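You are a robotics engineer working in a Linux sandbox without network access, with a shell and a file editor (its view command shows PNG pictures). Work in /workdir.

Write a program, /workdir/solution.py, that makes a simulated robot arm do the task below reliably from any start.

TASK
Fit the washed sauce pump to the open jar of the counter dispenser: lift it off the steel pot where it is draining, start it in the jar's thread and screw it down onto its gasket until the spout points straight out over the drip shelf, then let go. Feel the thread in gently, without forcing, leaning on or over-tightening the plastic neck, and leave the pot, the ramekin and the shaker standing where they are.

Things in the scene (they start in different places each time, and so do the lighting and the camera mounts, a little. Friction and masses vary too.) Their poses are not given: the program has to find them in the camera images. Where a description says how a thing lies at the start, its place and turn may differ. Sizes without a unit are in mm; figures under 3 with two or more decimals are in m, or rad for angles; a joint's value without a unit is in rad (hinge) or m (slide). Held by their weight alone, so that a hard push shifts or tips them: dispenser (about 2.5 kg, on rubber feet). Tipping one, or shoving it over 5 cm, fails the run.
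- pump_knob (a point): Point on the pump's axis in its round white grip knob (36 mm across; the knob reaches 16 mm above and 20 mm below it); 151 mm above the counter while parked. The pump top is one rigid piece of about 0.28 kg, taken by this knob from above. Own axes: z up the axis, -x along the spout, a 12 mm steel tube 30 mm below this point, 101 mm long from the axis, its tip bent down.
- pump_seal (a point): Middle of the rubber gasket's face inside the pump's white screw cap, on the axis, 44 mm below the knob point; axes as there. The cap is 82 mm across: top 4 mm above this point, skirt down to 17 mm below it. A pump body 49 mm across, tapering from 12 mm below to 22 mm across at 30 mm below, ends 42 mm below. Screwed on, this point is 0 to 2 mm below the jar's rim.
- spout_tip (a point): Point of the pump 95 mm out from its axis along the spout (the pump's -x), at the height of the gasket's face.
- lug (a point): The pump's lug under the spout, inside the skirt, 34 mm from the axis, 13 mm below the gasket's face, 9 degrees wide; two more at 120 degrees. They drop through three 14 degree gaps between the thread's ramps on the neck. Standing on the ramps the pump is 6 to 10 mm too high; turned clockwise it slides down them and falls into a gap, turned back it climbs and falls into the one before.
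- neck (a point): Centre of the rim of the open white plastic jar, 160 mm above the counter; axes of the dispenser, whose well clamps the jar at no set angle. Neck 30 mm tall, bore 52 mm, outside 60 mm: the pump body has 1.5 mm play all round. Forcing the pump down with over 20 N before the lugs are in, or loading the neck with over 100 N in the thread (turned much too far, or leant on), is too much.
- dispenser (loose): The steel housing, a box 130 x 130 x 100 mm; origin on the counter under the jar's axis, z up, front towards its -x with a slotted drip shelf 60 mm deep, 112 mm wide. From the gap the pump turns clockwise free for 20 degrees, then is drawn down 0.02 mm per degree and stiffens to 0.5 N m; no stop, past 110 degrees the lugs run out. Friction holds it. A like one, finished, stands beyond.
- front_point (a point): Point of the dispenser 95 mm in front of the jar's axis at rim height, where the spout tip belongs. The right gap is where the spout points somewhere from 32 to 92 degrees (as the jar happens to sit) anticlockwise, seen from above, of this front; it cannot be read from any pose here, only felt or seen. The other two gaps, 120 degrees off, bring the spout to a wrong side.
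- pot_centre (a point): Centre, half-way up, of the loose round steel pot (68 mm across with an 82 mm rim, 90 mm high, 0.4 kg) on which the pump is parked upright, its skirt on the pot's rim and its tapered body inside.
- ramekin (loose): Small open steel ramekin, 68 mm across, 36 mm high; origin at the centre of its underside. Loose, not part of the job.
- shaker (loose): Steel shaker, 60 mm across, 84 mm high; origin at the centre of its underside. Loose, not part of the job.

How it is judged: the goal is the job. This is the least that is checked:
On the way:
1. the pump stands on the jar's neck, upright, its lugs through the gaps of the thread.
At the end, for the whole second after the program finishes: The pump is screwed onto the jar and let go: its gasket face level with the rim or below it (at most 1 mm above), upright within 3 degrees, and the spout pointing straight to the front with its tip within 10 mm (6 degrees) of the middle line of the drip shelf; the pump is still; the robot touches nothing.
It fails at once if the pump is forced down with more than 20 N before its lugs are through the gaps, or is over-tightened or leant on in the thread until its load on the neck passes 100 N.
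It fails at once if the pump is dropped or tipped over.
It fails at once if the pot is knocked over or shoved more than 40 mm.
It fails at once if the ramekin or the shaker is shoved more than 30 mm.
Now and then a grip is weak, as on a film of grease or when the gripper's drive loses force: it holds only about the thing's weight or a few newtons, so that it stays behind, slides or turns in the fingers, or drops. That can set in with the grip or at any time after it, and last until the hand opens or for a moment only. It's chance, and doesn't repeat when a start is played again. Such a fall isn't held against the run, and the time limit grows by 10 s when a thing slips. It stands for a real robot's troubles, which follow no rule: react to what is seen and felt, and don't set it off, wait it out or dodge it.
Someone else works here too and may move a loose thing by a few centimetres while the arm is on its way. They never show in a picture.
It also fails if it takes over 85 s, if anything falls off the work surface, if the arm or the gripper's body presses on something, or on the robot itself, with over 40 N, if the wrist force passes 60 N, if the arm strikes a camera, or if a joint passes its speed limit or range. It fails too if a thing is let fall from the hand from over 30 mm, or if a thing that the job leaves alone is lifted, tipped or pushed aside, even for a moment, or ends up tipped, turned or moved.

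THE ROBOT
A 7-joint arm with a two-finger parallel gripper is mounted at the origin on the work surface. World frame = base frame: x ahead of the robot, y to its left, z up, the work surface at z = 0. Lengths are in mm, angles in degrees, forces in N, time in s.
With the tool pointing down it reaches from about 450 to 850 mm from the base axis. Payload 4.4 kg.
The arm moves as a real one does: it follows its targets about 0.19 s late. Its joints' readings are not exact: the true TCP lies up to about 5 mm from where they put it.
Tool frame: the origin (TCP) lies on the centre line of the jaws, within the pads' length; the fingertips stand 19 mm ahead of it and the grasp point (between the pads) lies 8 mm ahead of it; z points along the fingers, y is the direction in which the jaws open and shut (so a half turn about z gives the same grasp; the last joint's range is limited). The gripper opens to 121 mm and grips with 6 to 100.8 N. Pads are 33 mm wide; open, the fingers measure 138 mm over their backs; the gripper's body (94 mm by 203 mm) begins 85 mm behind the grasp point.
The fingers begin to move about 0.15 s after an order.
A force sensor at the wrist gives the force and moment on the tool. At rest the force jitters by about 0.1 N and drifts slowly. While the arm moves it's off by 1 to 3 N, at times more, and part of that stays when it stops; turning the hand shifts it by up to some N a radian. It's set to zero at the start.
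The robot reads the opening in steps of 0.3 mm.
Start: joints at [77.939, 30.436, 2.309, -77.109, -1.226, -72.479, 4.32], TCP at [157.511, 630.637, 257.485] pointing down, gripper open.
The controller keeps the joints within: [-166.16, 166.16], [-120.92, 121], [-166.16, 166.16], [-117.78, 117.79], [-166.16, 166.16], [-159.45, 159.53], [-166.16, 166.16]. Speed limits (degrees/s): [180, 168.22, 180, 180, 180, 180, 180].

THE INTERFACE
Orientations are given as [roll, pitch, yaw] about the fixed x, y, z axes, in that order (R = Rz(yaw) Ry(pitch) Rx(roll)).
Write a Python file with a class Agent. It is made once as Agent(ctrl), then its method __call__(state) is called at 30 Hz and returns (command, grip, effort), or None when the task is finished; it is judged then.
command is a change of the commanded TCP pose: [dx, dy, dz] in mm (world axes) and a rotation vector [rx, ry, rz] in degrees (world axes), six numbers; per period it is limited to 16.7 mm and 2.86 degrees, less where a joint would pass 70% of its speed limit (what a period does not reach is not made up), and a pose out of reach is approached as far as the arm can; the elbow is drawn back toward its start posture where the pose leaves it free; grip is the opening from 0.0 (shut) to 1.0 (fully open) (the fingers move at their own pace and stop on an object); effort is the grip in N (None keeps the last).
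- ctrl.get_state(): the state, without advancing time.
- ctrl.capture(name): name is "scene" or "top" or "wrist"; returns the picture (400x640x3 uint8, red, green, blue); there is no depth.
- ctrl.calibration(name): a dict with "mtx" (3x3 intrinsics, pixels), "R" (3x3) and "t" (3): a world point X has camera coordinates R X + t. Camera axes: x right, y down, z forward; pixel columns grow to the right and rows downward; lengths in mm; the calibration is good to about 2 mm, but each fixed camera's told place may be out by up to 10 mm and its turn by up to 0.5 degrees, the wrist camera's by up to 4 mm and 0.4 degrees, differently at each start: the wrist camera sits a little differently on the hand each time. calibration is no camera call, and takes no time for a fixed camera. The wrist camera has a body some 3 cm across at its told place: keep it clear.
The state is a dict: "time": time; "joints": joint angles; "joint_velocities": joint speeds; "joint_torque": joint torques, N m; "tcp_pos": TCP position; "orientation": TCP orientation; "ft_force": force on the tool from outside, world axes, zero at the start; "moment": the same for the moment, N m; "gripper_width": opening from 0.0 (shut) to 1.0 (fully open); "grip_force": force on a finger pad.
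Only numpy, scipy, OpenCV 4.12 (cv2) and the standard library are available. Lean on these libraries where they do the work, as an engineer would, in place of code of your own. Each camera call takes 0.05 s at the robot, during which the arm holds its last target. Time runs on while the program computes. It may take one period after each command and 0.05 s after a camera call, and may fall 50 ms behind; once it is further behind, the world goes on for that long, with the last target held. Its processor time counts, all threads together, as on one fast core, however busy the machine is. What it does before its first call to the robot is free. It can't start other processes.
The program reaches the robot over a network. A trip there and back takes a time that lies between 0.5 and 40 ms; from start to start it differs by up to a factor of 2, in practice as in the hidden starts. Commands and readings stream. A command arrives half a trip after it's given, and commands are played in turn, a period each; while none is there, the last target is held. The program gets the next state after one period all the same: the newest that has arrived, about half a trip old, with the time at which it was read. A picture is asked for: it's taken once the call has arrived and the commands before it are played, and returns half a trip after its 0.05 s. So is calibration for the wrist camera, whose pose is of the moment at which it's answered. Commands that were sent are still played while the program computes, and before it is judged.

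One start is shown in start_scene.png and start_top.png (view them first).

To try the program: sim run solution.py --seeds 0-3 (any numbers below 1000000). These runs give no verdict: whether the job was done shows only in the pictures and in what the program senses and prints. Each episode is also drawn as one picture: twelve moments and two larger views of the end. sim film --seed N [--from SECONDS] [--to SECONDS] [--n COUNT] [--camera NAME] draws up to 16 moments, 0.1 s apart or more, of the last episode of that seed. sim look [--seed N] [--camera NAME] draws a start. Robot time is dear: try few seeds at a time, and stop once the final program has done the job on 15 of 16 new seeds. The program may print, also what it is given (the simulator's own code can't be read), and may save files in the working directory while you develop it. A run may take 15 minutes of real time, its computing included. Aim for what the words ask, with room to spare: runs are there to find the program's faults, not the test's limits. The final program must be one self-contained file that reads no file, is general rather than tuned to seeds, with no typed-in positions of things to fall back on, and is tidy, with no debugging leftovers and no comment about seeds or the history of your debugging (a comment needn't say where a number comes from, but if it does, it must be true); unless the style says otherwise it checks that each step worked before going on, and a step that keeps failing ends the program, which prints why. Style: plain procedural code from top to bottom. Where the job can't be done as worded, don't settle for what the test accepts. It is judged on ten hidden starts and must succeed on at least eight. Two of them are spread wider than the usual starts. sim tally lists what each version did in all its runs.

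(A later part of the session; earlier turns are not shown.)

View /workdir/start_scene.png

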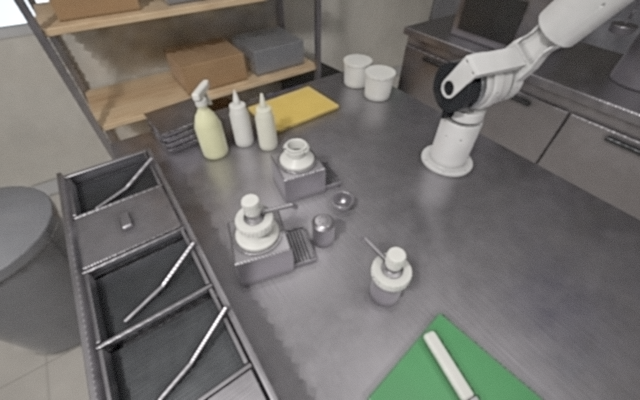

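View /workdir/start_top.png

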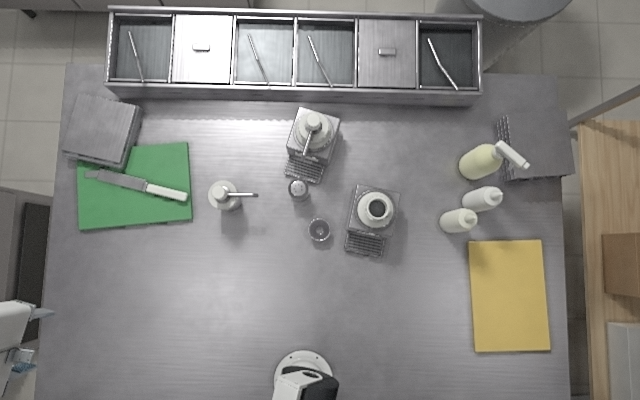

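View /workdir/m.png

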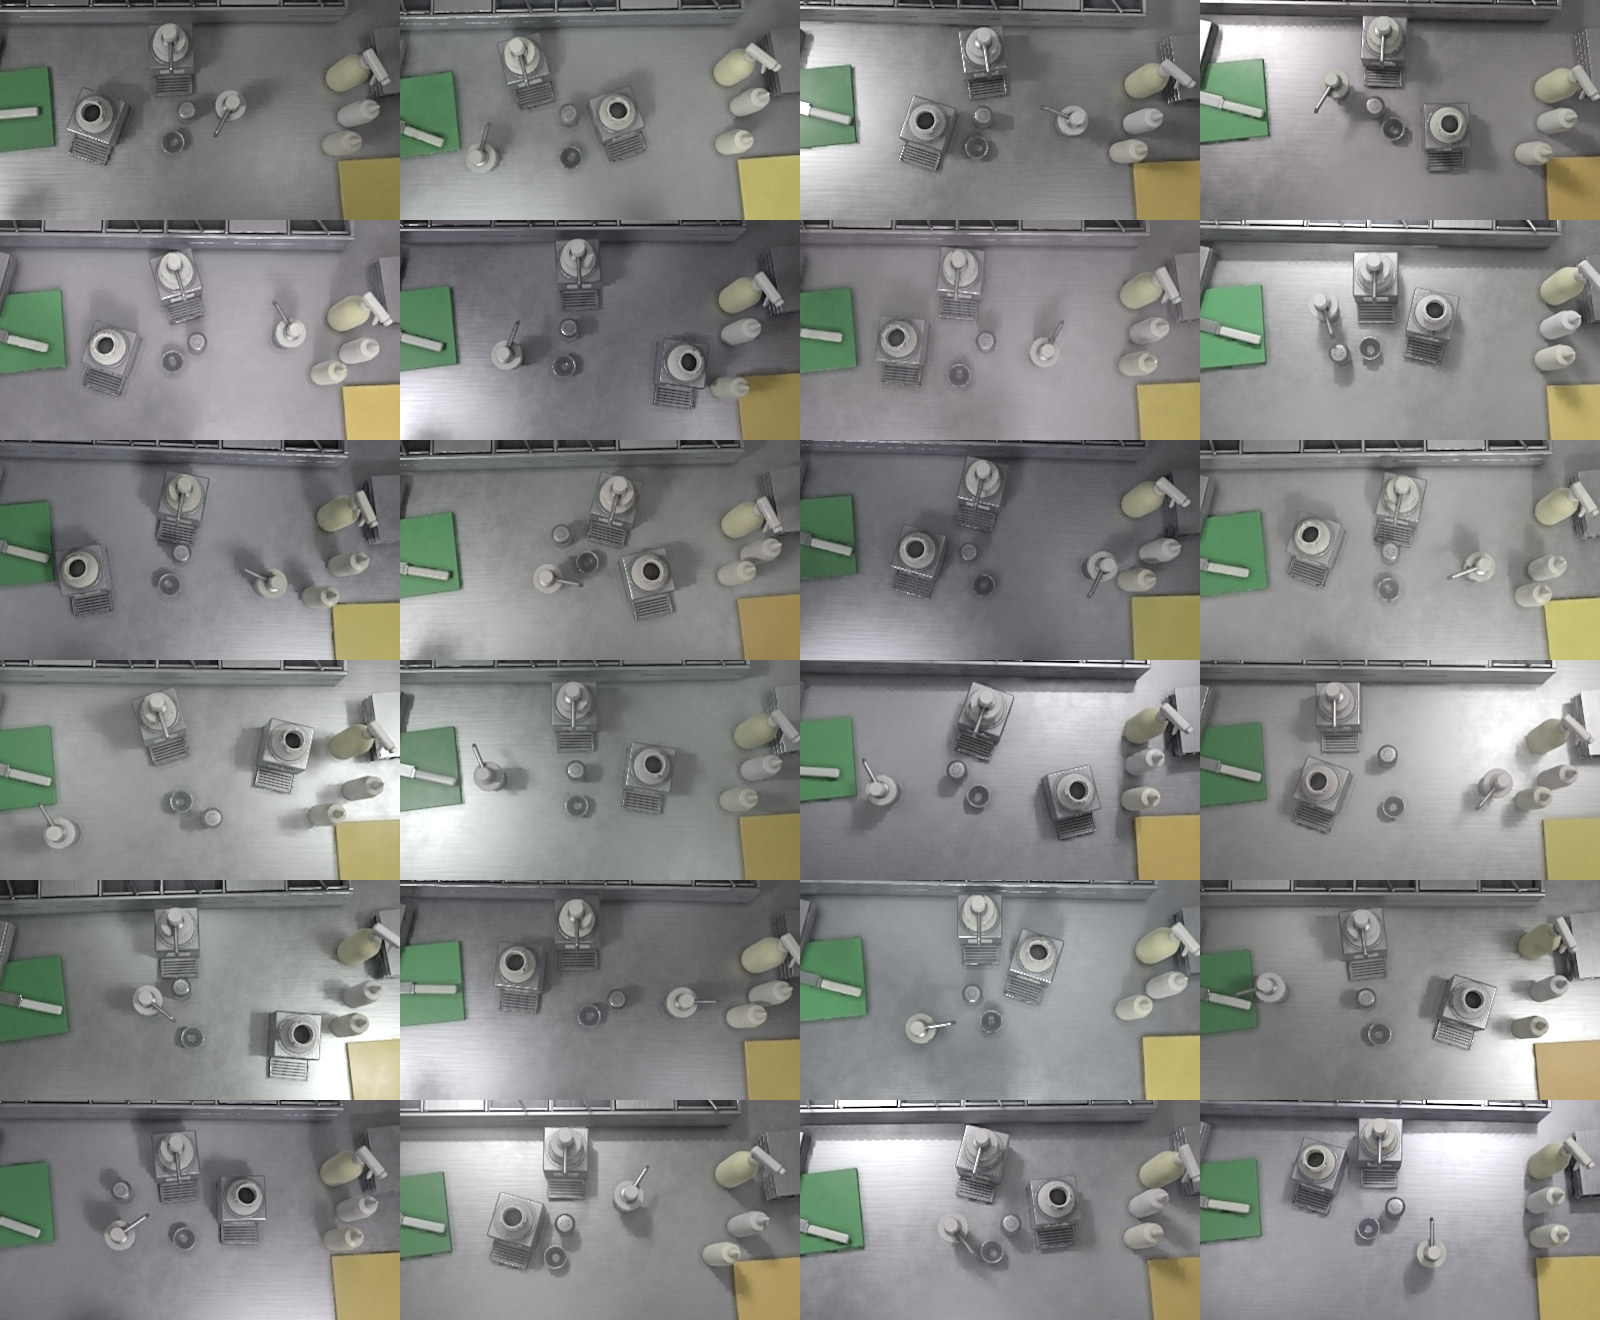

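```bash
cd /workdir; python3 - <<'E'
import pickle,cv2,numpy as np
def ch(im):
    f=cv2.GaussianBlur(im.astype(np.float32),(0,0),1)+8
    c=np.log((f[...,0]+f[...,1])/2/f[...,2]); c-=np.median(c)
    return np.clip(100+c*1200,0,255).astype(np.uint8)
I=[ch(pickle.load(open(f'd/s{i:03d}.pk','rb'))['top'][0])[80:300,130:530] for i in range(8,24)]
D=pickle.load(open('d/p2.pk','rb'))
I+=[ch(D[i][0])[40:260,120:520] for i in (0,1,4,6)]
cv2.imwrite('m.png',np.vstack([np.hstack(I[i:i+4]) for i in range(0,20,4)]))
I=[pickle.load(open(f'd/s{i:03d}.pk','rb'))['scene'][0][40:360,100:500,::-1] for i in (5,10,12,13,15,16,17,19)]
cv2.imwrite('m2.png',np.vstack([np.hstack(I[i:i+4]) for i in range(0,8,4)]))
E
```

View /workdir/m.png

View /workdir/m2.png

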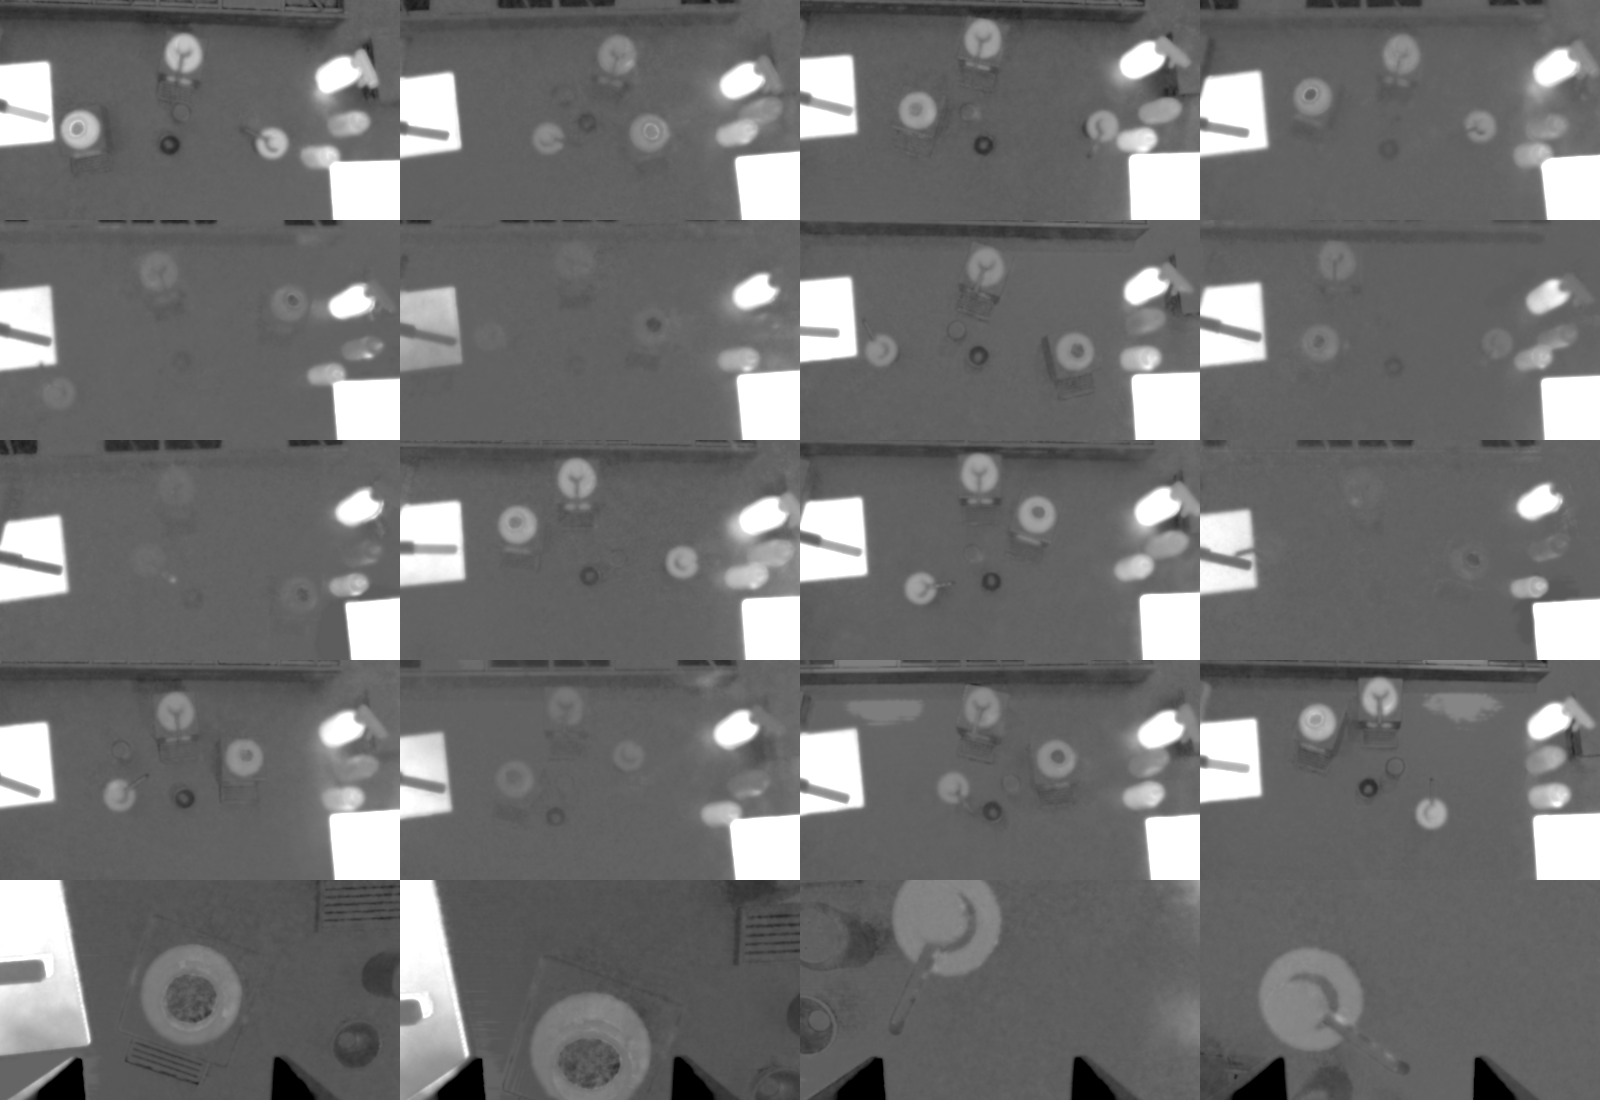

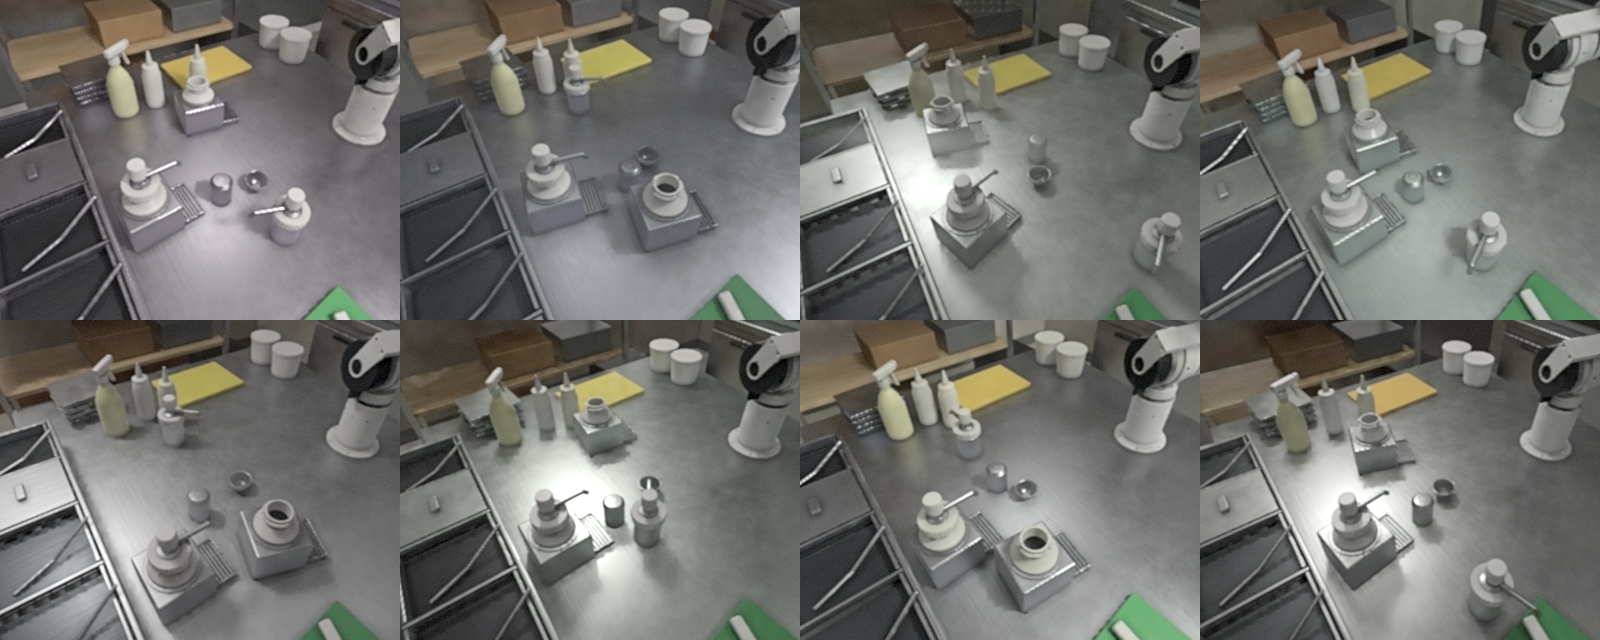

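```bash
cd /workdir; python3 - <<'E'
import pickle,cv2,numpy as np
from scipy.spatial.transform import Rotation as Rot
rows=[]
for i in (0,1,12,19):
    im,k=pickle.load(open(f'd/s{i:03d}.pk','rb'))['wrist']
    Rt=Rot.from_euler('xyz',[-179.995,0.079,75.981],degrees=True).as_matrix(); p=np.array([157.364, 630.313, 256.772])
    print(Rt.T@(-k['R'].T@k['t']-p), k['R']@Rt)
    r=[]
    for u0,s in ((135,-1),(365,1)):
        c=cv2.resize(im[195:295,u0:u0+90,::-1],None,fx=8,fy=8,interpolation=cv2.INTER_CUBIC); c=cv2.convertScaleAbs(c,alpha=1.4)
        for x in (-16.5,16.5):
          for z in (19,-3):
            X=Rt@[x,s*60.5,z]+p; q=k['mtx']@(k['R']@X+k['t']); q=q[:2]/q[2]
            cv2.circle(c,(int((q[0]-u0+.5)*8),int((q[1]-195+.5)*8)),4,(0,0,255),-1)
        r.append(c)
    rows.append(np.hstack(r))
cv2.imwrite('m.png',cv2.resize(np.hstack([np.vstack(rows[:2]),np.vstack(rows[2:])]),None,fx=.7,fy=.7,interpolation=cv2.INTER_AREA))
E
```

View /workdir/m.png

```text
[  74.43182274   11.80913713 -191.83972713] [[-1.24744702e-04  9.99999752e-01 -6.93195169e-04]
 [-9.74367849e-01 -2.77488815e-04 -2.24960481e-01]
 [-2.24960617e-01  6.47364457e-04  9.74367642e-01]]
[  74.43191095   11.80846915 -191.83907367] [[-1.24532347e-04  9.99999752e-01 -6.93300611e-04]
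 [-9.74367823e-01 -2.77305698e-04 -2.24960595e-01]
 [-2.24960731e-01  6.47514936e-04  9.74367615e-01]]
[  74.4325746    11.80647831 -191.8389558 ] [[-1.24752935e-04  9.99999752e-01 -6.93193728e-04]
 [-9.74367831e-01 -2.77496564e-04 -2.24960559e-01]
 [-2.24960695e-01  6.47361179e-04  9.74367624e-01]]
[  74.43241345   11.80411222 -191.8352628 ] [[-1.24752935e-04  9.99999752e-01 -6.93193728e-04]
 [-9.74367831e-01 -2.77496564e-04 -2.24960559e-01]
 [-2.24960695e-01  6.47361179e-04  9.74367624e-01]]
```

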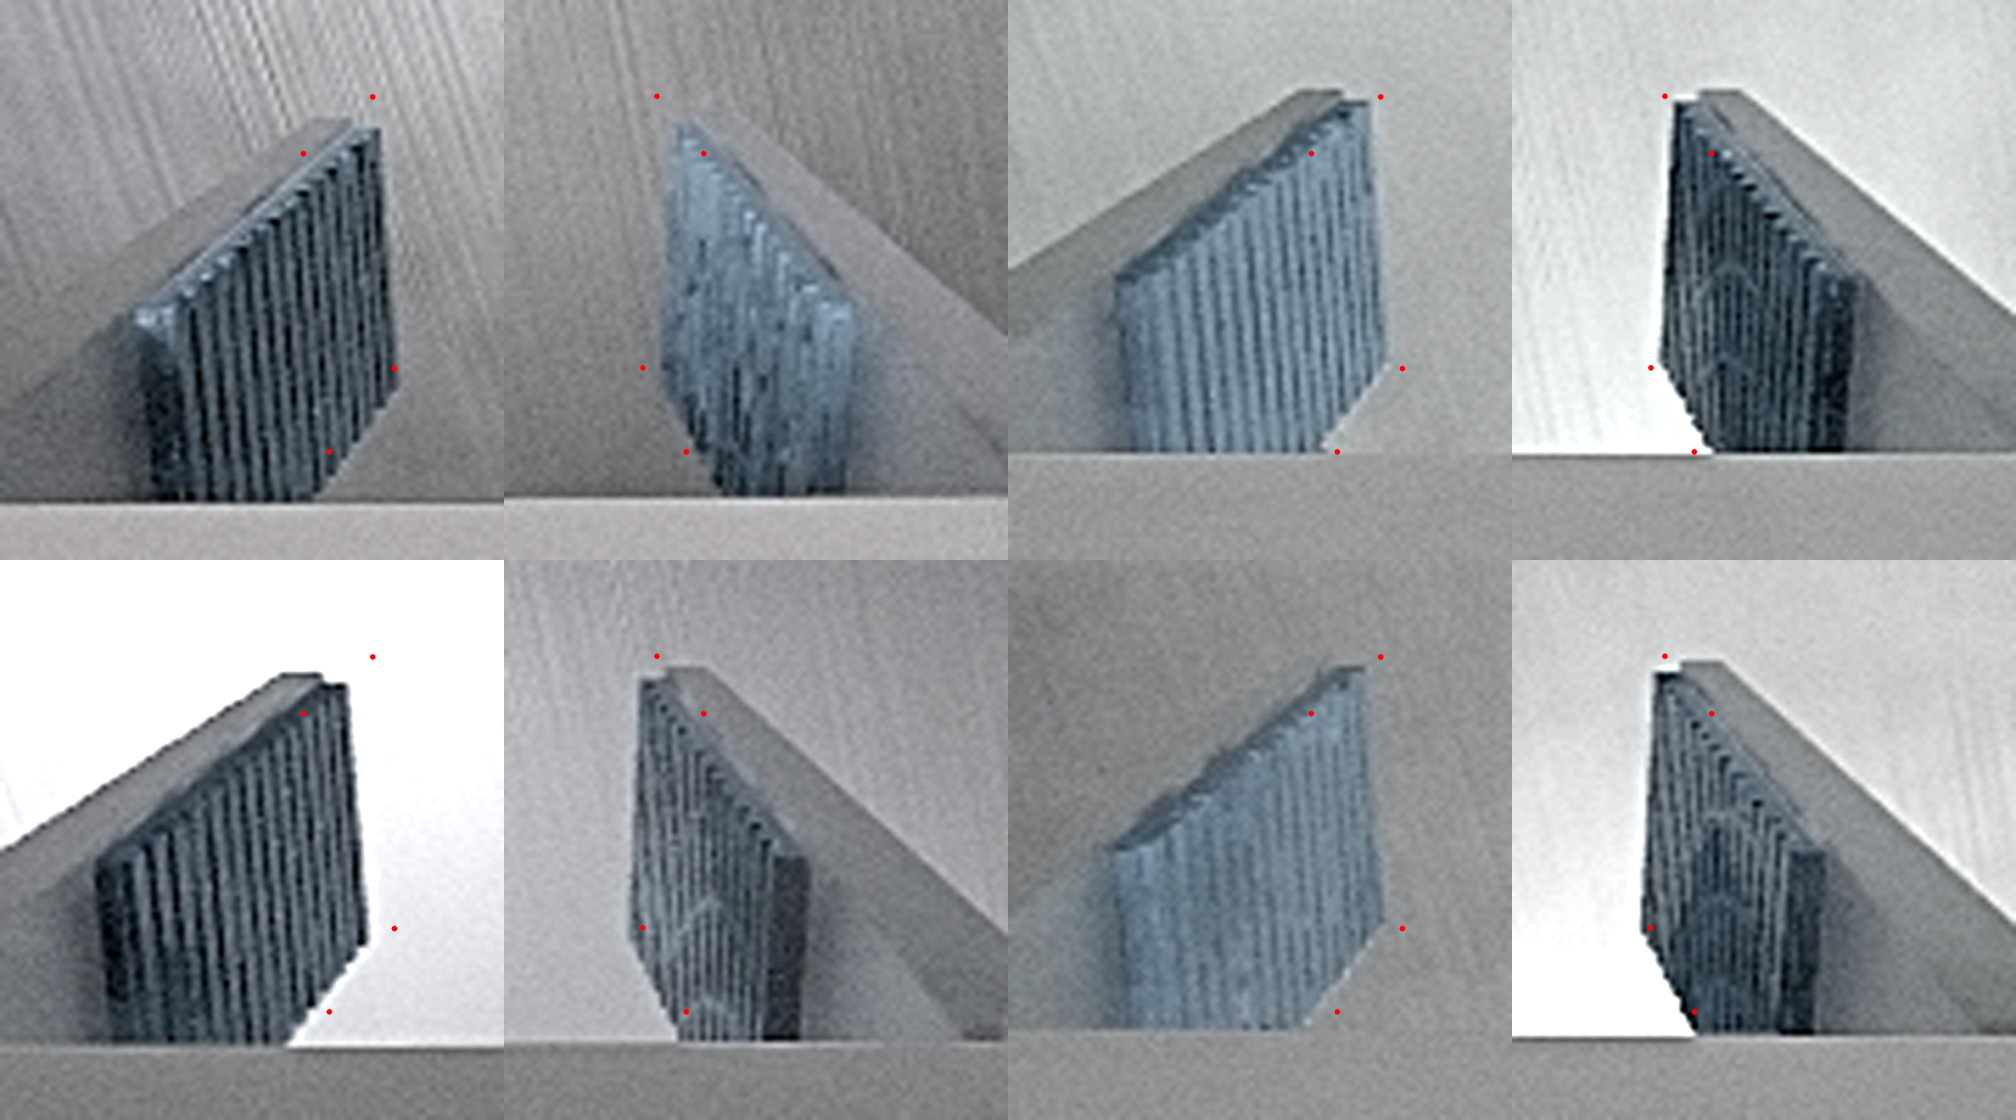

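```bash
cd /workdir; cat > vis.py <<'E'
import cv2
import numpy as np
from scipy import ndimage, optimize
from scipy.spatial.transform import Rotation

cv2.setNumThreads(1)

RIM_Z = 160.0
PARKED_Z = 151.0

def turn(yaw):
    return Rotation.from_euler("z", yaw, degrees=True).as_matrix()

def edge_field(image, blur):
    smooth = cv2.GaussianBlur(image.astype(np.float32), (0, 0), blur)
    gx = cv2.Sobel(smooth, cv2.CV_32F, 1, 0, scale=1 / 8)
    gy = cv2.Sobel(smooth, cv2.CV_32F, 0, 1, scale=1 / 8)
    size = np.hypot(gx, gy) + 1e-6
    soft = 1 / (size + 4.0)
    return np.dstack([(gx * gx - gy * gy) * soft / size, 2 * gx * gy * soft / size, gx * soft, gy * soft])

def make_view(image, cal, blur=0.9):
    grey = cv2.cvtColor(image, cv2.COLOR_RGB2GRAY)
    return dict(image=image, field=edge_field(grey, blur), K=cal["mtx"], R=cal["R"], eye=-cal["R"].T @ cal["t"])

def project(view, points):
    q = (points - view["eye"]) @ (view["K"] @ view["R"]).T
    return q[..., :2] / q[..., 2:]

# an outline: rows of x y z, tangent, polarity, weight
def ring(radius, z, count, polarity=0, weight=1.0):
    a = np.linspace(0, 2 * np.pi, count, endpoint=False)
    c, s, one = np.cos(a), np.sin(a), np.ones(count)
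    return np.column_stack([radius * c, radius * s, z * one, -s, c, 0 * one, polarity * one, weight * one])

def line(start, end, count, polarity=0, weight=1.0):
    along = np.subtract(end, start) / np.linalg.norm(np.subtract(end, start))
    return np.column_stack([np.linspace(start, end, count), np.tile([*along, polarity, weight], (count, 1))])

def unhidden(outline, eye, cylinders):
    points = outline[:, :3]
    ray = eye - points
    keep = np.ones(len(points), bool)
    for radius, bottom, top in cylinders:
        low = np.maximum((bottom - points[:, 2]) / ray[:, 2], 0)
        high = (top - points[:, 2]) / ray[:, 2]
        nearest = -np.sum(points[:, :2] * ray[:, :2], 1) / (np.sum(ray[:, :2] ** 2, 1) + 1e-9)
        at = points[:, :2] + ray[:, :2] * np.clip(nearest, low, high)[:, None]
        keep &= (high <= 0) | (np.linalg.norm(at, axis=1) > radius - 0.05)
    return outline[keep]

def pump_outline(eye):
    """origin knob point, +x along the spout"""
    parts = [ring(41, -40, 60), ring(18, 16, 36), ring(41, -61, 30), ring(18, -20, 16)]
    across = np.cross([1, 0, 0], eye - [60, 0, -30])
    across *= 6 / np.linalg.norm(across)
    for side in (across, -across):
        parts.append(line(side + [26, 0, -30], side + [90, 0, -30], 20))
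    across = np.cross([0, 0, 1], eye)
    across /= np.linalg.norm(across)
    if np.hypot(*eye[:2]) > 0.5 * eye[2]:
        for side in (across, -across):
            parts += [line(18 * side + [0, 0, -18], 18 * side + [0, 0, 14], 6),
                      line(41 * side + [0, 0, -59], 41 * side + [0, 0, -42], 4)]
    return unhidden(np.vstack(parts), eye, [(18, -20, 16), (41, -61, -40)])

def dispenser_outline(eye):
    """origin rim centre, +x to the front"""
    neck = [ring(26, 0, 48, -1), ring(30, 0, 48, 1)]
    body = [ring(50, -48, 40)]
    corners = np.array([[65, 65, -60], [-65, 65, -60], [-65, -65, -60], [65, -65, -60]])
    for a, b in zip(corners, np.roll(corners, -1, 0)):
        body.append(line(0.92 * a + 0.08 * b, 0.08 * a + 0.92 * b, 20))
    for x in (95,105,115,125):
        body.append(line([x, -48, -145], [x, 48, -145], 8))
    for y in (-56,56):
        body.append(line([95, y, -145], [122, y, -145], 6))
    return np.vstack(neck + [unhidden(np.vstack(body), eye, [(36, -25, -5), (50, -60, -48)])])

def match(view, outline, rotation, places):
    """mean edge agreement for each of the places (n x 3)"""
    points = outline[:, :3] @ rotation.T
    middle = points + places.mean(0)
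    along = project(view, middle + outline[:, 3:6] @ rotation.T) - project(view, middle)
    along /= np.linalg.norm(along, axis=1, keepdims=True)
    nx, ny = along[:, 1], -along[:, 0]
    polarity, weight = outline[:, 6], outline[:, 7]
    plain = polarity == 0
    want = np.column_stack([plain * (nx * nx - ny * ny), plain * 2 * nx * ny, polarity * nx, polarity * ny])
    pixels = project(view, points + places[:, None]).astype(np.float32)
    seen = cv2.remap(view["field"], pixels, None, cv2.INTER_LINEAR)
    return np.einsum("npk,pk->n", seen, want * weight[:, None]) / weight.sum()

def outline_for(view, model, place, rotation):
    return model(rotation.T @ (view["eye"] - place))

def draw(view, outline, rotation, place, z=4, h=110, gain=1):
    px = project(view, outline[:, :3] @ rotation.T + place); c = project(view, np.array(place,float))
    M = np.array([[z,0,z*(h-c[0])],[0,z,z*(h-c[1])]])
    im = cv2.warpAffine(view["image"][..., ::-1].copy(), M, (int(2*h*z),)*2, flags=cv2.INTER_CUBIC)
    for p in px: cv2.circle(im, tuple(np.round(M@[*p,1]).astype(int)), 1, (0,0,255), -1)
    return im
E
cat > t1.py <<'E'
from vis import *
import pickle
np.set_printoptions(precision=2,suppress=True)
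D=pickle.load(open('d/p2.pk','rb')); V=[make_view(d[0],d[1]) for d in D]
out=[]
for model,ids,p0 in ((dispenser_outline,(0,1,2),[545,200,160]),(pump_outline,(3,4,6),[560,-145,151])):
  for i in ids:
    v=V[i]; g=np.mgrid[-40:41:2,-40:41:2,0:1].reshape(3,-1).T+np.array(p0,float); best=(-1,)
    for yaw in range(130,200,3):
        R=turn(yaw); s=match(v,outline_for(v,model,p0,R),R,g)
        if s.max()>best[0]: best=(s.max(),yaw,g[s.argmax()])
    o=outline_for(v,model,best[2],turn(best[1]))
    x0=np.r_[best[2],best[1]]
    r=optimize.minimize(lambda x:-match(v,o,turn(x[3]),x[None,:3])[0],x0,method='Nelder-Mead',options=dict(initial_simplex=np.vstack([x0,x0+np.diag([1,1,3,1])]),xatol=.05,fatol=1e-3))
    print(i,best,r.x,r.fun,r.nfev); out.append(draw(v,o,turn(r.x[3]),r.x[:3],z=3))
cv2.imwrite('m.png',np.vstack([np.hstack(out[:3]),np.hstack(out[3:])]))
E
python3 t1.py
```

View /workdir/m.png

```text
0 (np.float64(0.6828045411776408), 160, array([539., 208., 160.])) [538.25 207.72 155.82 160.58] -0.7326391309695229 71
1 (np.float64(0.5518605314750293), 160, array([537., 208., 160.])) [537.69 207.57 157.72 160.22] -0.631004290309818 94
2 (np.float64(0.6385125530218442), 160, array([537., 208., 160.])) [536.86 207.95 156.33 161.26] -0.7236654417273981 83
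3 (np.float64(0.5632509985701049), 151, array([ 562., -165.,  151.])) [ 562.8  -164.27  149.7   152.2 ] -0.6162102746644896 105
4 (np.float64(0.5000224881756927), 151, array([ 562., -165.,  151.])) [ 563.4  -164.37  149.13  152.36] -0.6389642591383496 95
6 (np.float64(0.5149080040047919), 154, array([ 564., -161.,  151.])) [ 564.24 -161.5   150.35  152.26] -0.6120207942099186 88
```

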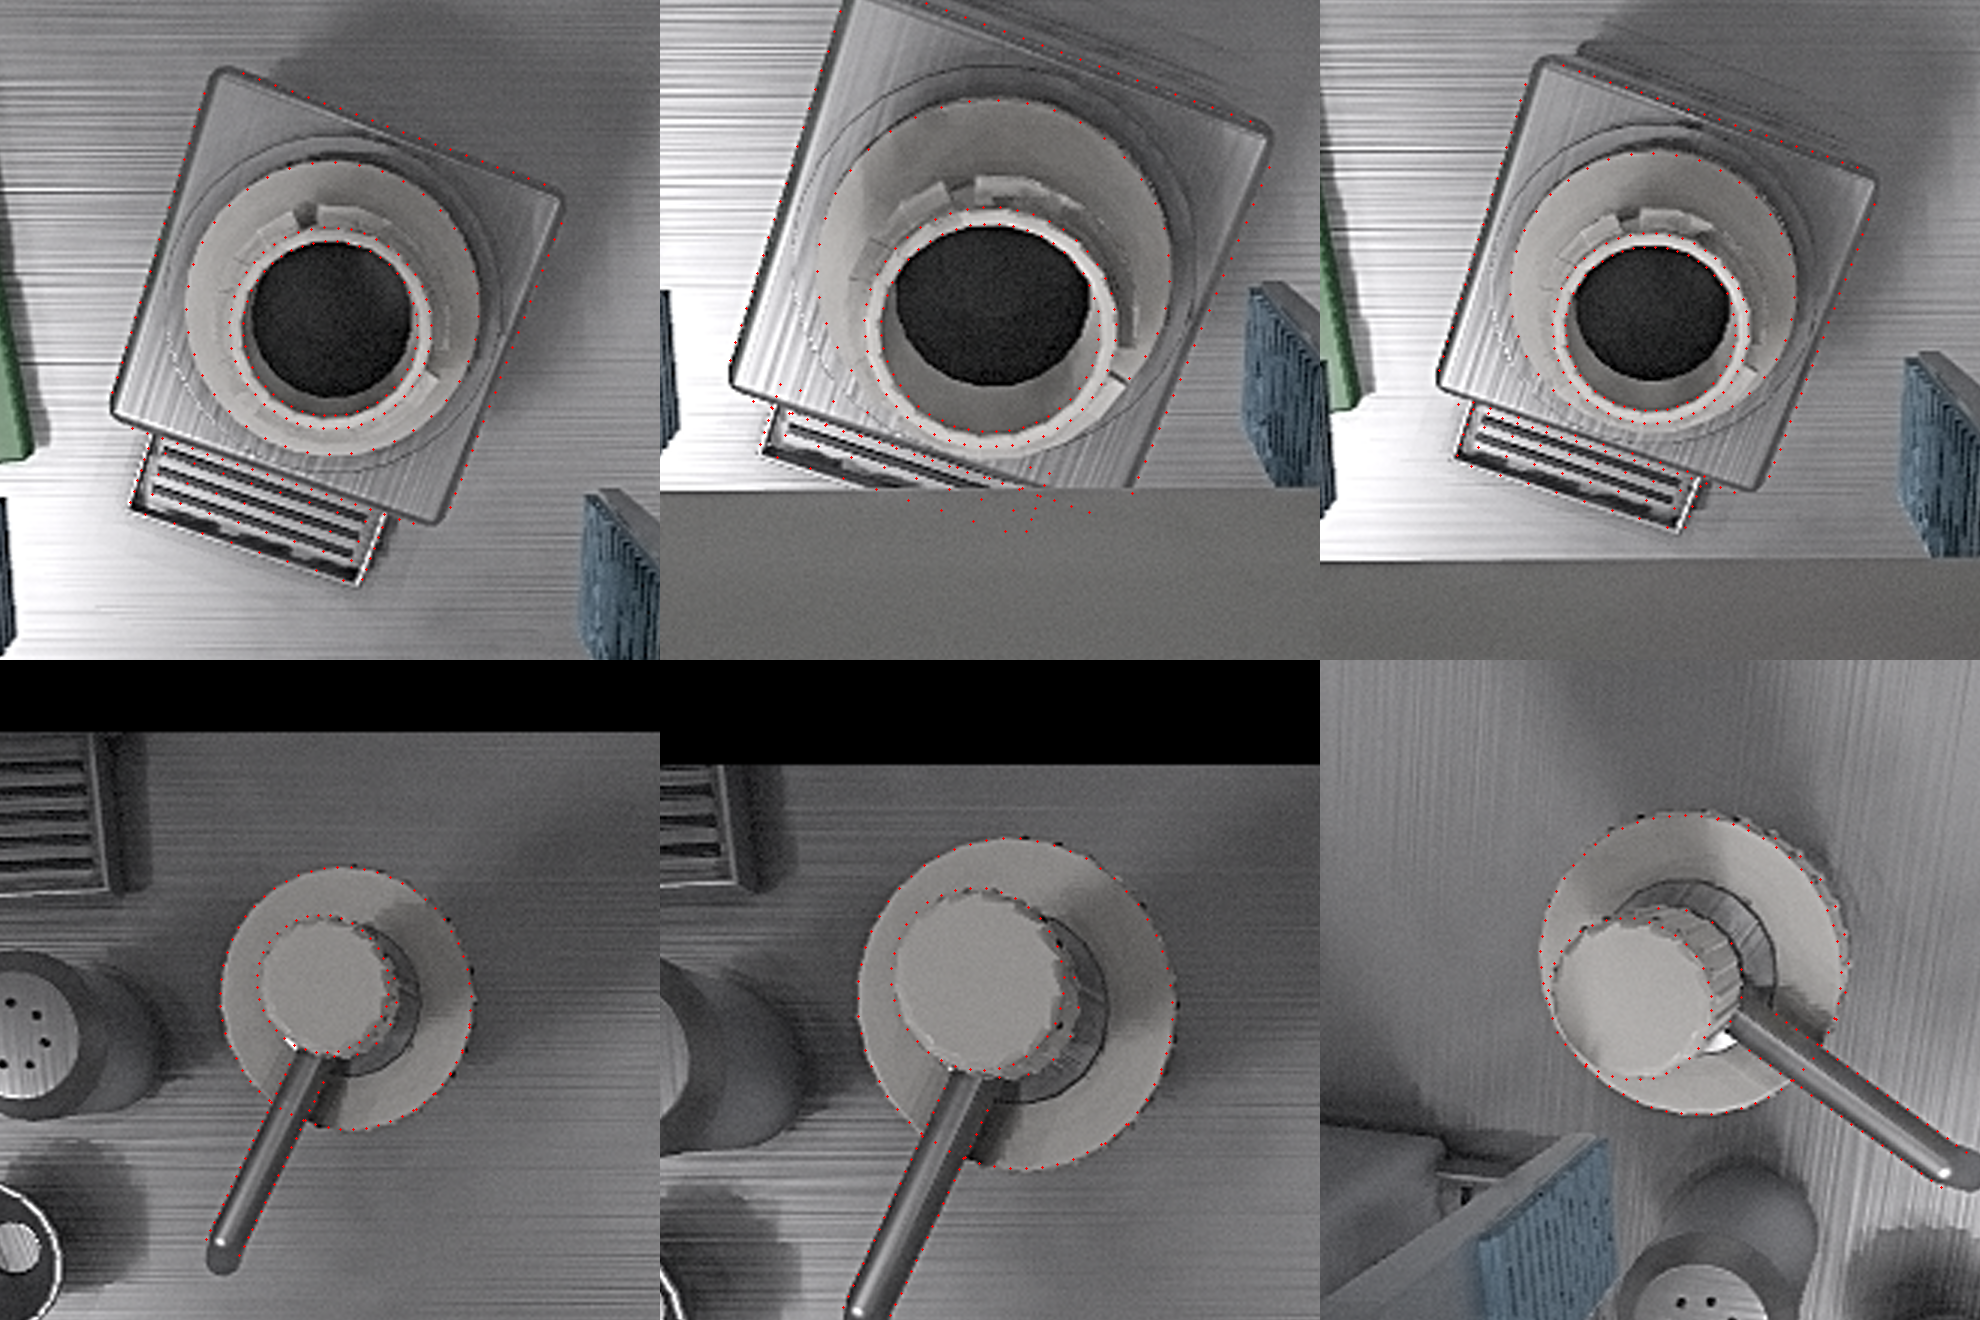

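```bash
cd /workdir; cat > t2.py <<'E'
from vis import *
import pickle
np.set_printoptions(precision=2,suppress=True)
D=pickle.load(open('d/p2.pk','rb')); V=[make_view(d[0],d[1]) for d in D]
def joint(ids,model,x0):
    os=[outline_for(V[i],model,x0[:3],turn(x0[3])) for i in ids]
    r=optimize.minimize(lambda x:-sum(match(V[i],o,turn(x[3]),x[None,:3])[0] for i,o in zip(ids,os)),x0,method='Nelder-Mead',options=dict(initial_simplex=np.vstack([x0,x0+np.diag([1,1,3,1])]),xatol=.02,fatol=1e-3))
    return r.x
def scan(ids,x,f,A,B):
    S=np.array([[np.mean([match(V[i],f(a,b),turn(x[3]),x[None,:3])[0] for i in ids]) for b in B] for a in A])
    pk=np.argwhere(S==ndimage.maximum_filter(S,(5,7))); pk=sorted(pk,key=lambda p:-S[tuple(p)])[:10]
    print([(float(A[i]),float(B[j]),round(float(S[i,j]),2)) for i,j in pk])
x=joint((0,1,2),lambda e:np.vstack([ring(26,0,48,-1),ring(30,0,48,1)]),np.array([537.7,207.6,157,160.5]));print(x); x[3]=160.5
scan((0,1,2),x,lambda a,b:ring(a,b,80),np.arange(20,66,.5),np.arange(-70,6,1.))
def sq(h,z):
    c=np.array([[h,h,z],[-h,h,z],[-h,-h,z],[h,-h,z]]); return np.vstack([line(.92*a+.08*b,.08*a+.92*b,20) for a,b in zip(c,np.roll(c,-1,0))])
scan((0,1,2),x,sq,np.arange(58,70,.25),np.arange(-70,-50,1.))
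scan((0,2),x,lambda a,b:np.vstack([line([98,s*a,b],[120,s*a,b],10) for s in(-1,1)]),np.arange(48,62,.5),np.arange(-160,-120,1.))
x=joint((3,4),pump_outline,np.array([563,-164.3,150,152.3]));print(x)
scan((3,4),x,lambda a,b:ring(a,b,80),np.arange(14,46,.25),np.arange(-65,25,1.))
x=joint((6,),pump_outline,np.array([564.2,-161.5,150,152.3]));print(x)
scan((6,),x,lambda a,b:ring(a,b,80),np.arange(14,46,.25),np.arange(-65,25,1.))
E
python3 t2.py
cat > t3.py <<'E'
from vis import *
import pickle,time
np.set_printoptions(precision=2,suppress=True)
def grid(centre,reach,step):
    s=np.arange(-reach,reach+step/2,step); x,y=np.meshgrid(s,s); return np.column_stack([x.ravel(),y.ravel(),0*x.ravel()])+centre
def search(view,model,centre,reach,step,yaws):
    places=grid(centre,reach,step); best=(-1,)
    for yaw in yaws:
        R=turn(yaw); s=match(view,outline_for(view,model,centre,R),R,places)
        if s.max()>best[0]: best=(s.max(),places[s.argmax()],yaw)
    return best
def peaks(view,outline,z,n):
    xs,ys=np.arange(330,800,3.),np.arange(-480,480,3.)
    S=np.array([match(view,outline,np.eye(3),np.column_stack([x+0*ys,ys,z+0*ys])) for x in xs])
    pk=sorted(np.argwhere(S==ndimage.maximum_filter(S,11)),key=lambda p:-S[tuple(p)])[:n]
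    return [(S[i,j],np.array([xs[i],ys[j],z])) for i,j in pk]
ims=[]
for sd in range(24):
    D=pickle.load(open(f'd/s{sd:03d}.pk','rb')); T=make_view(*D['top'],.6); S=make_view(*D['scene'],.6)
    t=time.time()
    J=peaks(T,np.vstack([ring(25,0,24,-1),ring(50,-48,24)]),160,3)
    P=peaks(T,np.vstack([ring(41,-40,32),ring(18,16,12)]),151,8)
    t1=time.time()-t
    R=[]
    for k,(s,p) in enumerate(P):
        b=search(T,pump_outline,p,3,1.5,range(0,360,4)); c=search(S,pump_outline,b[1],24,2,[b[2]-3,b[2],b[2]+3]); R.append((b[0]+c[0],k,b[0],c[0],b[1],b[2]))
    R.sort(key=lambda r:-r[0])
    print(sd,'%.2f %.2f'%(t1,time.time()-t),'J',J[0][1][:2],np.array([j[0] for j in J]),'P',*[f'| {r[1]} {r[2]:.2f} {r[3]:.2f} {r[4][:2]} {r[5]}' for r in R[:3]])
E
python3 t3.py
```

```text
[537.65 207.75 158.43 160.  ]
[(26.0, 1.0, 0.87), (25.5, -28.0, 0.8), (29.5, 1.0, 0.71), (50.5, -50.0, 0.66), (50.5, -38.0, 0.47), (60.5, -46.0, 0.43), (52.5, -20.0, 0.43), (59.0, -38.0, 0.43), (51.5, -29.0, 0.43), (50.5, -24.0, 0.42)]
[(62.5, -65.0, 0.74), (65.5, -65.0, 0.63), (63.25, -53.0, 0.61), (58.25, -53.0, 0.47), (67.75, -54.0, 0.15), (69.75, -51.0, 0.11)]
[(56.0, -145.0, 0.85), (55.5, -141.0, 0.85), (61.0, -144.0, 0.53), (52.0, -142.0, 0.53)]
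[ 563.12 -164.4   149.73  152.3 ]
[(41.0, -40.0, 0.64), (17.25, 13.0, 0.51), (18.75, -12.0, 0.4), (19.75, 1.0, 0.39), (24.75, -38.0, 0.34), (23.75, -65.0, 0.24), (28.25, 8.0, 0.24), (20.75, 24.0, 0.19), (31.5, -2.0, 0.18), (41.0, -3.0, 0.17)]
[ 564.22 -161.52  150.47  152.27]
[(41.0, -39.0, 0.64), (17.5, 17.0, 0.53), (16.75, 11.0, 0.46), (19.0, -9.0, 0.4), (21.0, 0.0, 0.32), (25.0, -35.0, 0.31), (29.5, -10.0, 0.31), (28.5, -8.0, 0.3), (16.5, -23.0, 0.3), (22.5, 7.0, 0.28)]
0 0.17 0.61 J [546. 213.] [0.82 0.48 0.47] P | 0 0.54 0.56 [ 568.5 -159. ] 152 | 1 0.37 0.24 [538.5 214.5] 116 | 2 0.45 0.14 [762.    4.5] 180
1 0.17 0.59 J [ 540. -102.] [0.78 0.53 0.48] P | 2 0.50 0.33 [423. 276.] 348 | 1 0.53 0.26 [721.5 168. ] 192 | 0 0.38 0.28 [ 532.5 -100.5] 164
2 0.18 0.59 J [525. 132.] [0.81 0.46 0.36] P | 0 0.57 0.48 [ 537.  -277.5] 68 | 2 0.45 0.17 [762. -24.] 188 | 1 0.36 0.19 [516. 129.] 128
3 0.17 0.58 J [ 498. -183.] [0.82 0.5  0.38] P | 3 0.45 0.59 [610.5 138. ] 152 | 1 0.46 0.21 [766.5   1.5] 180 | 0 0.39 0.26 [ 492.  -178.5] 220
4 0.17 0.59 J [504. 201.] [0.85 0.59 0.52] P | 0 0.56 0.55 [ 550.5 -307.5] 32 | 2 0.49 0.26 [738.  18.] 196 | 1 0.39 0.18 [496.5 201. ] 136
5 0.17 0.59 J [ 447. -303.] [0.76 0.46 0.45] P | 1 0.53 0.57 [480. 186.] 340 | 0 0.39 0.33 [ 453. -297.] 188 | 2 0.48 0.15 [763.5 -13.5] 180
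6 0.18 0.59 J [528. 201.] [0.8  0.51 0.49] P | 0 0.52 0.47 [ 499.5 -201. ] 328 | 2 0.39 0.20 [744.  39.] 172 | 1 0.36 0.18 [520.5 201. ] 124
7 0.17 0.58 J [ 603. -141.] [0.84 0.48 0.42] P | 3 0.36 0.60 [616.5 166.5] 200 | 0 0.36 0.28 [ 600.  -133.5] 128 | 1 0.40 0.23 [730.5  27. ] 180
8 0.17 0.58 J [492. 243.] [0.74 0.51 0.4 ] P | 2 0.42 0.41 [ 465.  -283.5] 64 | 1 0.42 0.22 [727.5 -34.5] 176 | 0 0.38 0.18 [486.  238.5] 160
9 0.17 0.57 J [ 498. -201.] [0.77 0.49 0.46] P | 1 0.48 0.57 [490.5  81. ] 256 | 0 0.41 0.28 [ 489.  -199.5] 220 | 2 0.47 0.13 [ 736.5 -126. ] 160
10 0.17 0.58 J [525. 153.] [0.82 0.52 0.49] P | 0 0.58 0.49 [ 495.  -364.5] 156 | 2 0.51 0.15 [745.5 -24. ] 168 | 1 0.36 0.24 [519. 147.] 120
11 0.17 0.57 J [585. 192.] [0.78 0.51 0.48] P | 2 0.48 0.43 [ 499.5 -276. ] 112 | 1 0.45 0.20 [720. -60.] 172 | 0 0.37 0.18 [577.5 190.5] 132
12 0.17 0.57 J [ 633. -318.] [0.65 0.5  0.39] P | 0 0.55 0.47 [379.5 313.5] 32 | 2 0.44 0.29 [732.  51.] 200 | 1 0.34 0.35 [ 622.5 -316.5] 280
13 0.17 0.58 J [ 564. -201.] [0.75 0.51 0.36] P | 1 0.49 0.51 [541.5 253.5] 24 | 2 0.47 0.17 [768.   13.5] 180 | 0 0.36 0.26 [ 556.5 -201. ] 200
14 0.17 0.57 J [ 480. -273.] [0.76 0.56 0.34] P | 0 0.58 0.49 [469.5 261. ] 32 | 1 0.33 0.28 [ 486.  -268.5] 44 | 3 0.43 0.18 [721.5 -21. ] 164
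15 0.16 0.57 J [504. 174.] [0.68 0.56 0.32] P | 2 0.47 0.52 [ 511.5 -319.5] 148 | 0 0.50 0.24 [753.  142.5] 184 | 1 0.33 0.18 [505.5 168. ] 12
16 0.17 0.57 J [ 426. -327.] [0.67 0.47 0.35] P | 0 0.55 0.52 [534.   85.5] 232 | 3 0.43 0.51 [759.    4.5] 184 | 2 0.37 0.20 [ 447. -480.] 68
17 0.17 0.56 J [603. 189.] [0.82 0.46 0.45] P | 0 0.59 0.58 [ 505.5 -265.5] 272 | 2 0.46 0.20 [750.   28.5] 180 | 1 0.36 0.27 [595.5 187.5] 220
18 0.17 0.56 J [ 636. -150.] [0.71 0.56 0.49] P | 0 0.59 0.45 [424.5 168. ] 280 | 1 0.54 0.26 [765.   16.5] 184 | 2 0.36 0.27 [ 627. -153.] 116
19 0.17 0.57 J [ 537. -264.] [0.66 0.5  0.39] P | 0 0.58 0.49 [573. 294.] 104 | 1 0.33 0.36 [ 531.  -259.5] 252 | 2 0.44 0.25 [754.5  39. ] 188
20 0.17 0.57 J [ 576. -213.] [0.81 0.55 0.47] P | 0 0.53 0.57 [469.5 133.5] 308 | 2 0.45 0.28 [720.  -19.5] 188 | 1 0.39 0.28 [ 576.  -205.5] 340
21 0.17 0.56 J [549. 159.] [0.51 0.42 0.38] P | 0 0.51 0.63 [ 610.5 -157.5] 324 | 1 0.40 0.20 [765.  15.] 176 | 2 0.28 0.21 [550.5 151.5] 308
22 0.16 0.58 J [ 576. -210.] [0.83 0.45 0.32] P | 1 0.45 0.51 [501.  72.] 216 | 0 0.37 0.25 [ 574.5 -202.5] 144 | 2 0.44 0.17 [736.5 -10.5] 164
23 0.17 0.58 J [669. 162.] [0.77 0.47 0.34] P | 0 0.60 0.55 [ 418.5 -160.5] 0 | 2 0.44 0.22 [759. -12.] 180 | 1 0.34 0.29 [663. 162.] 200
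```

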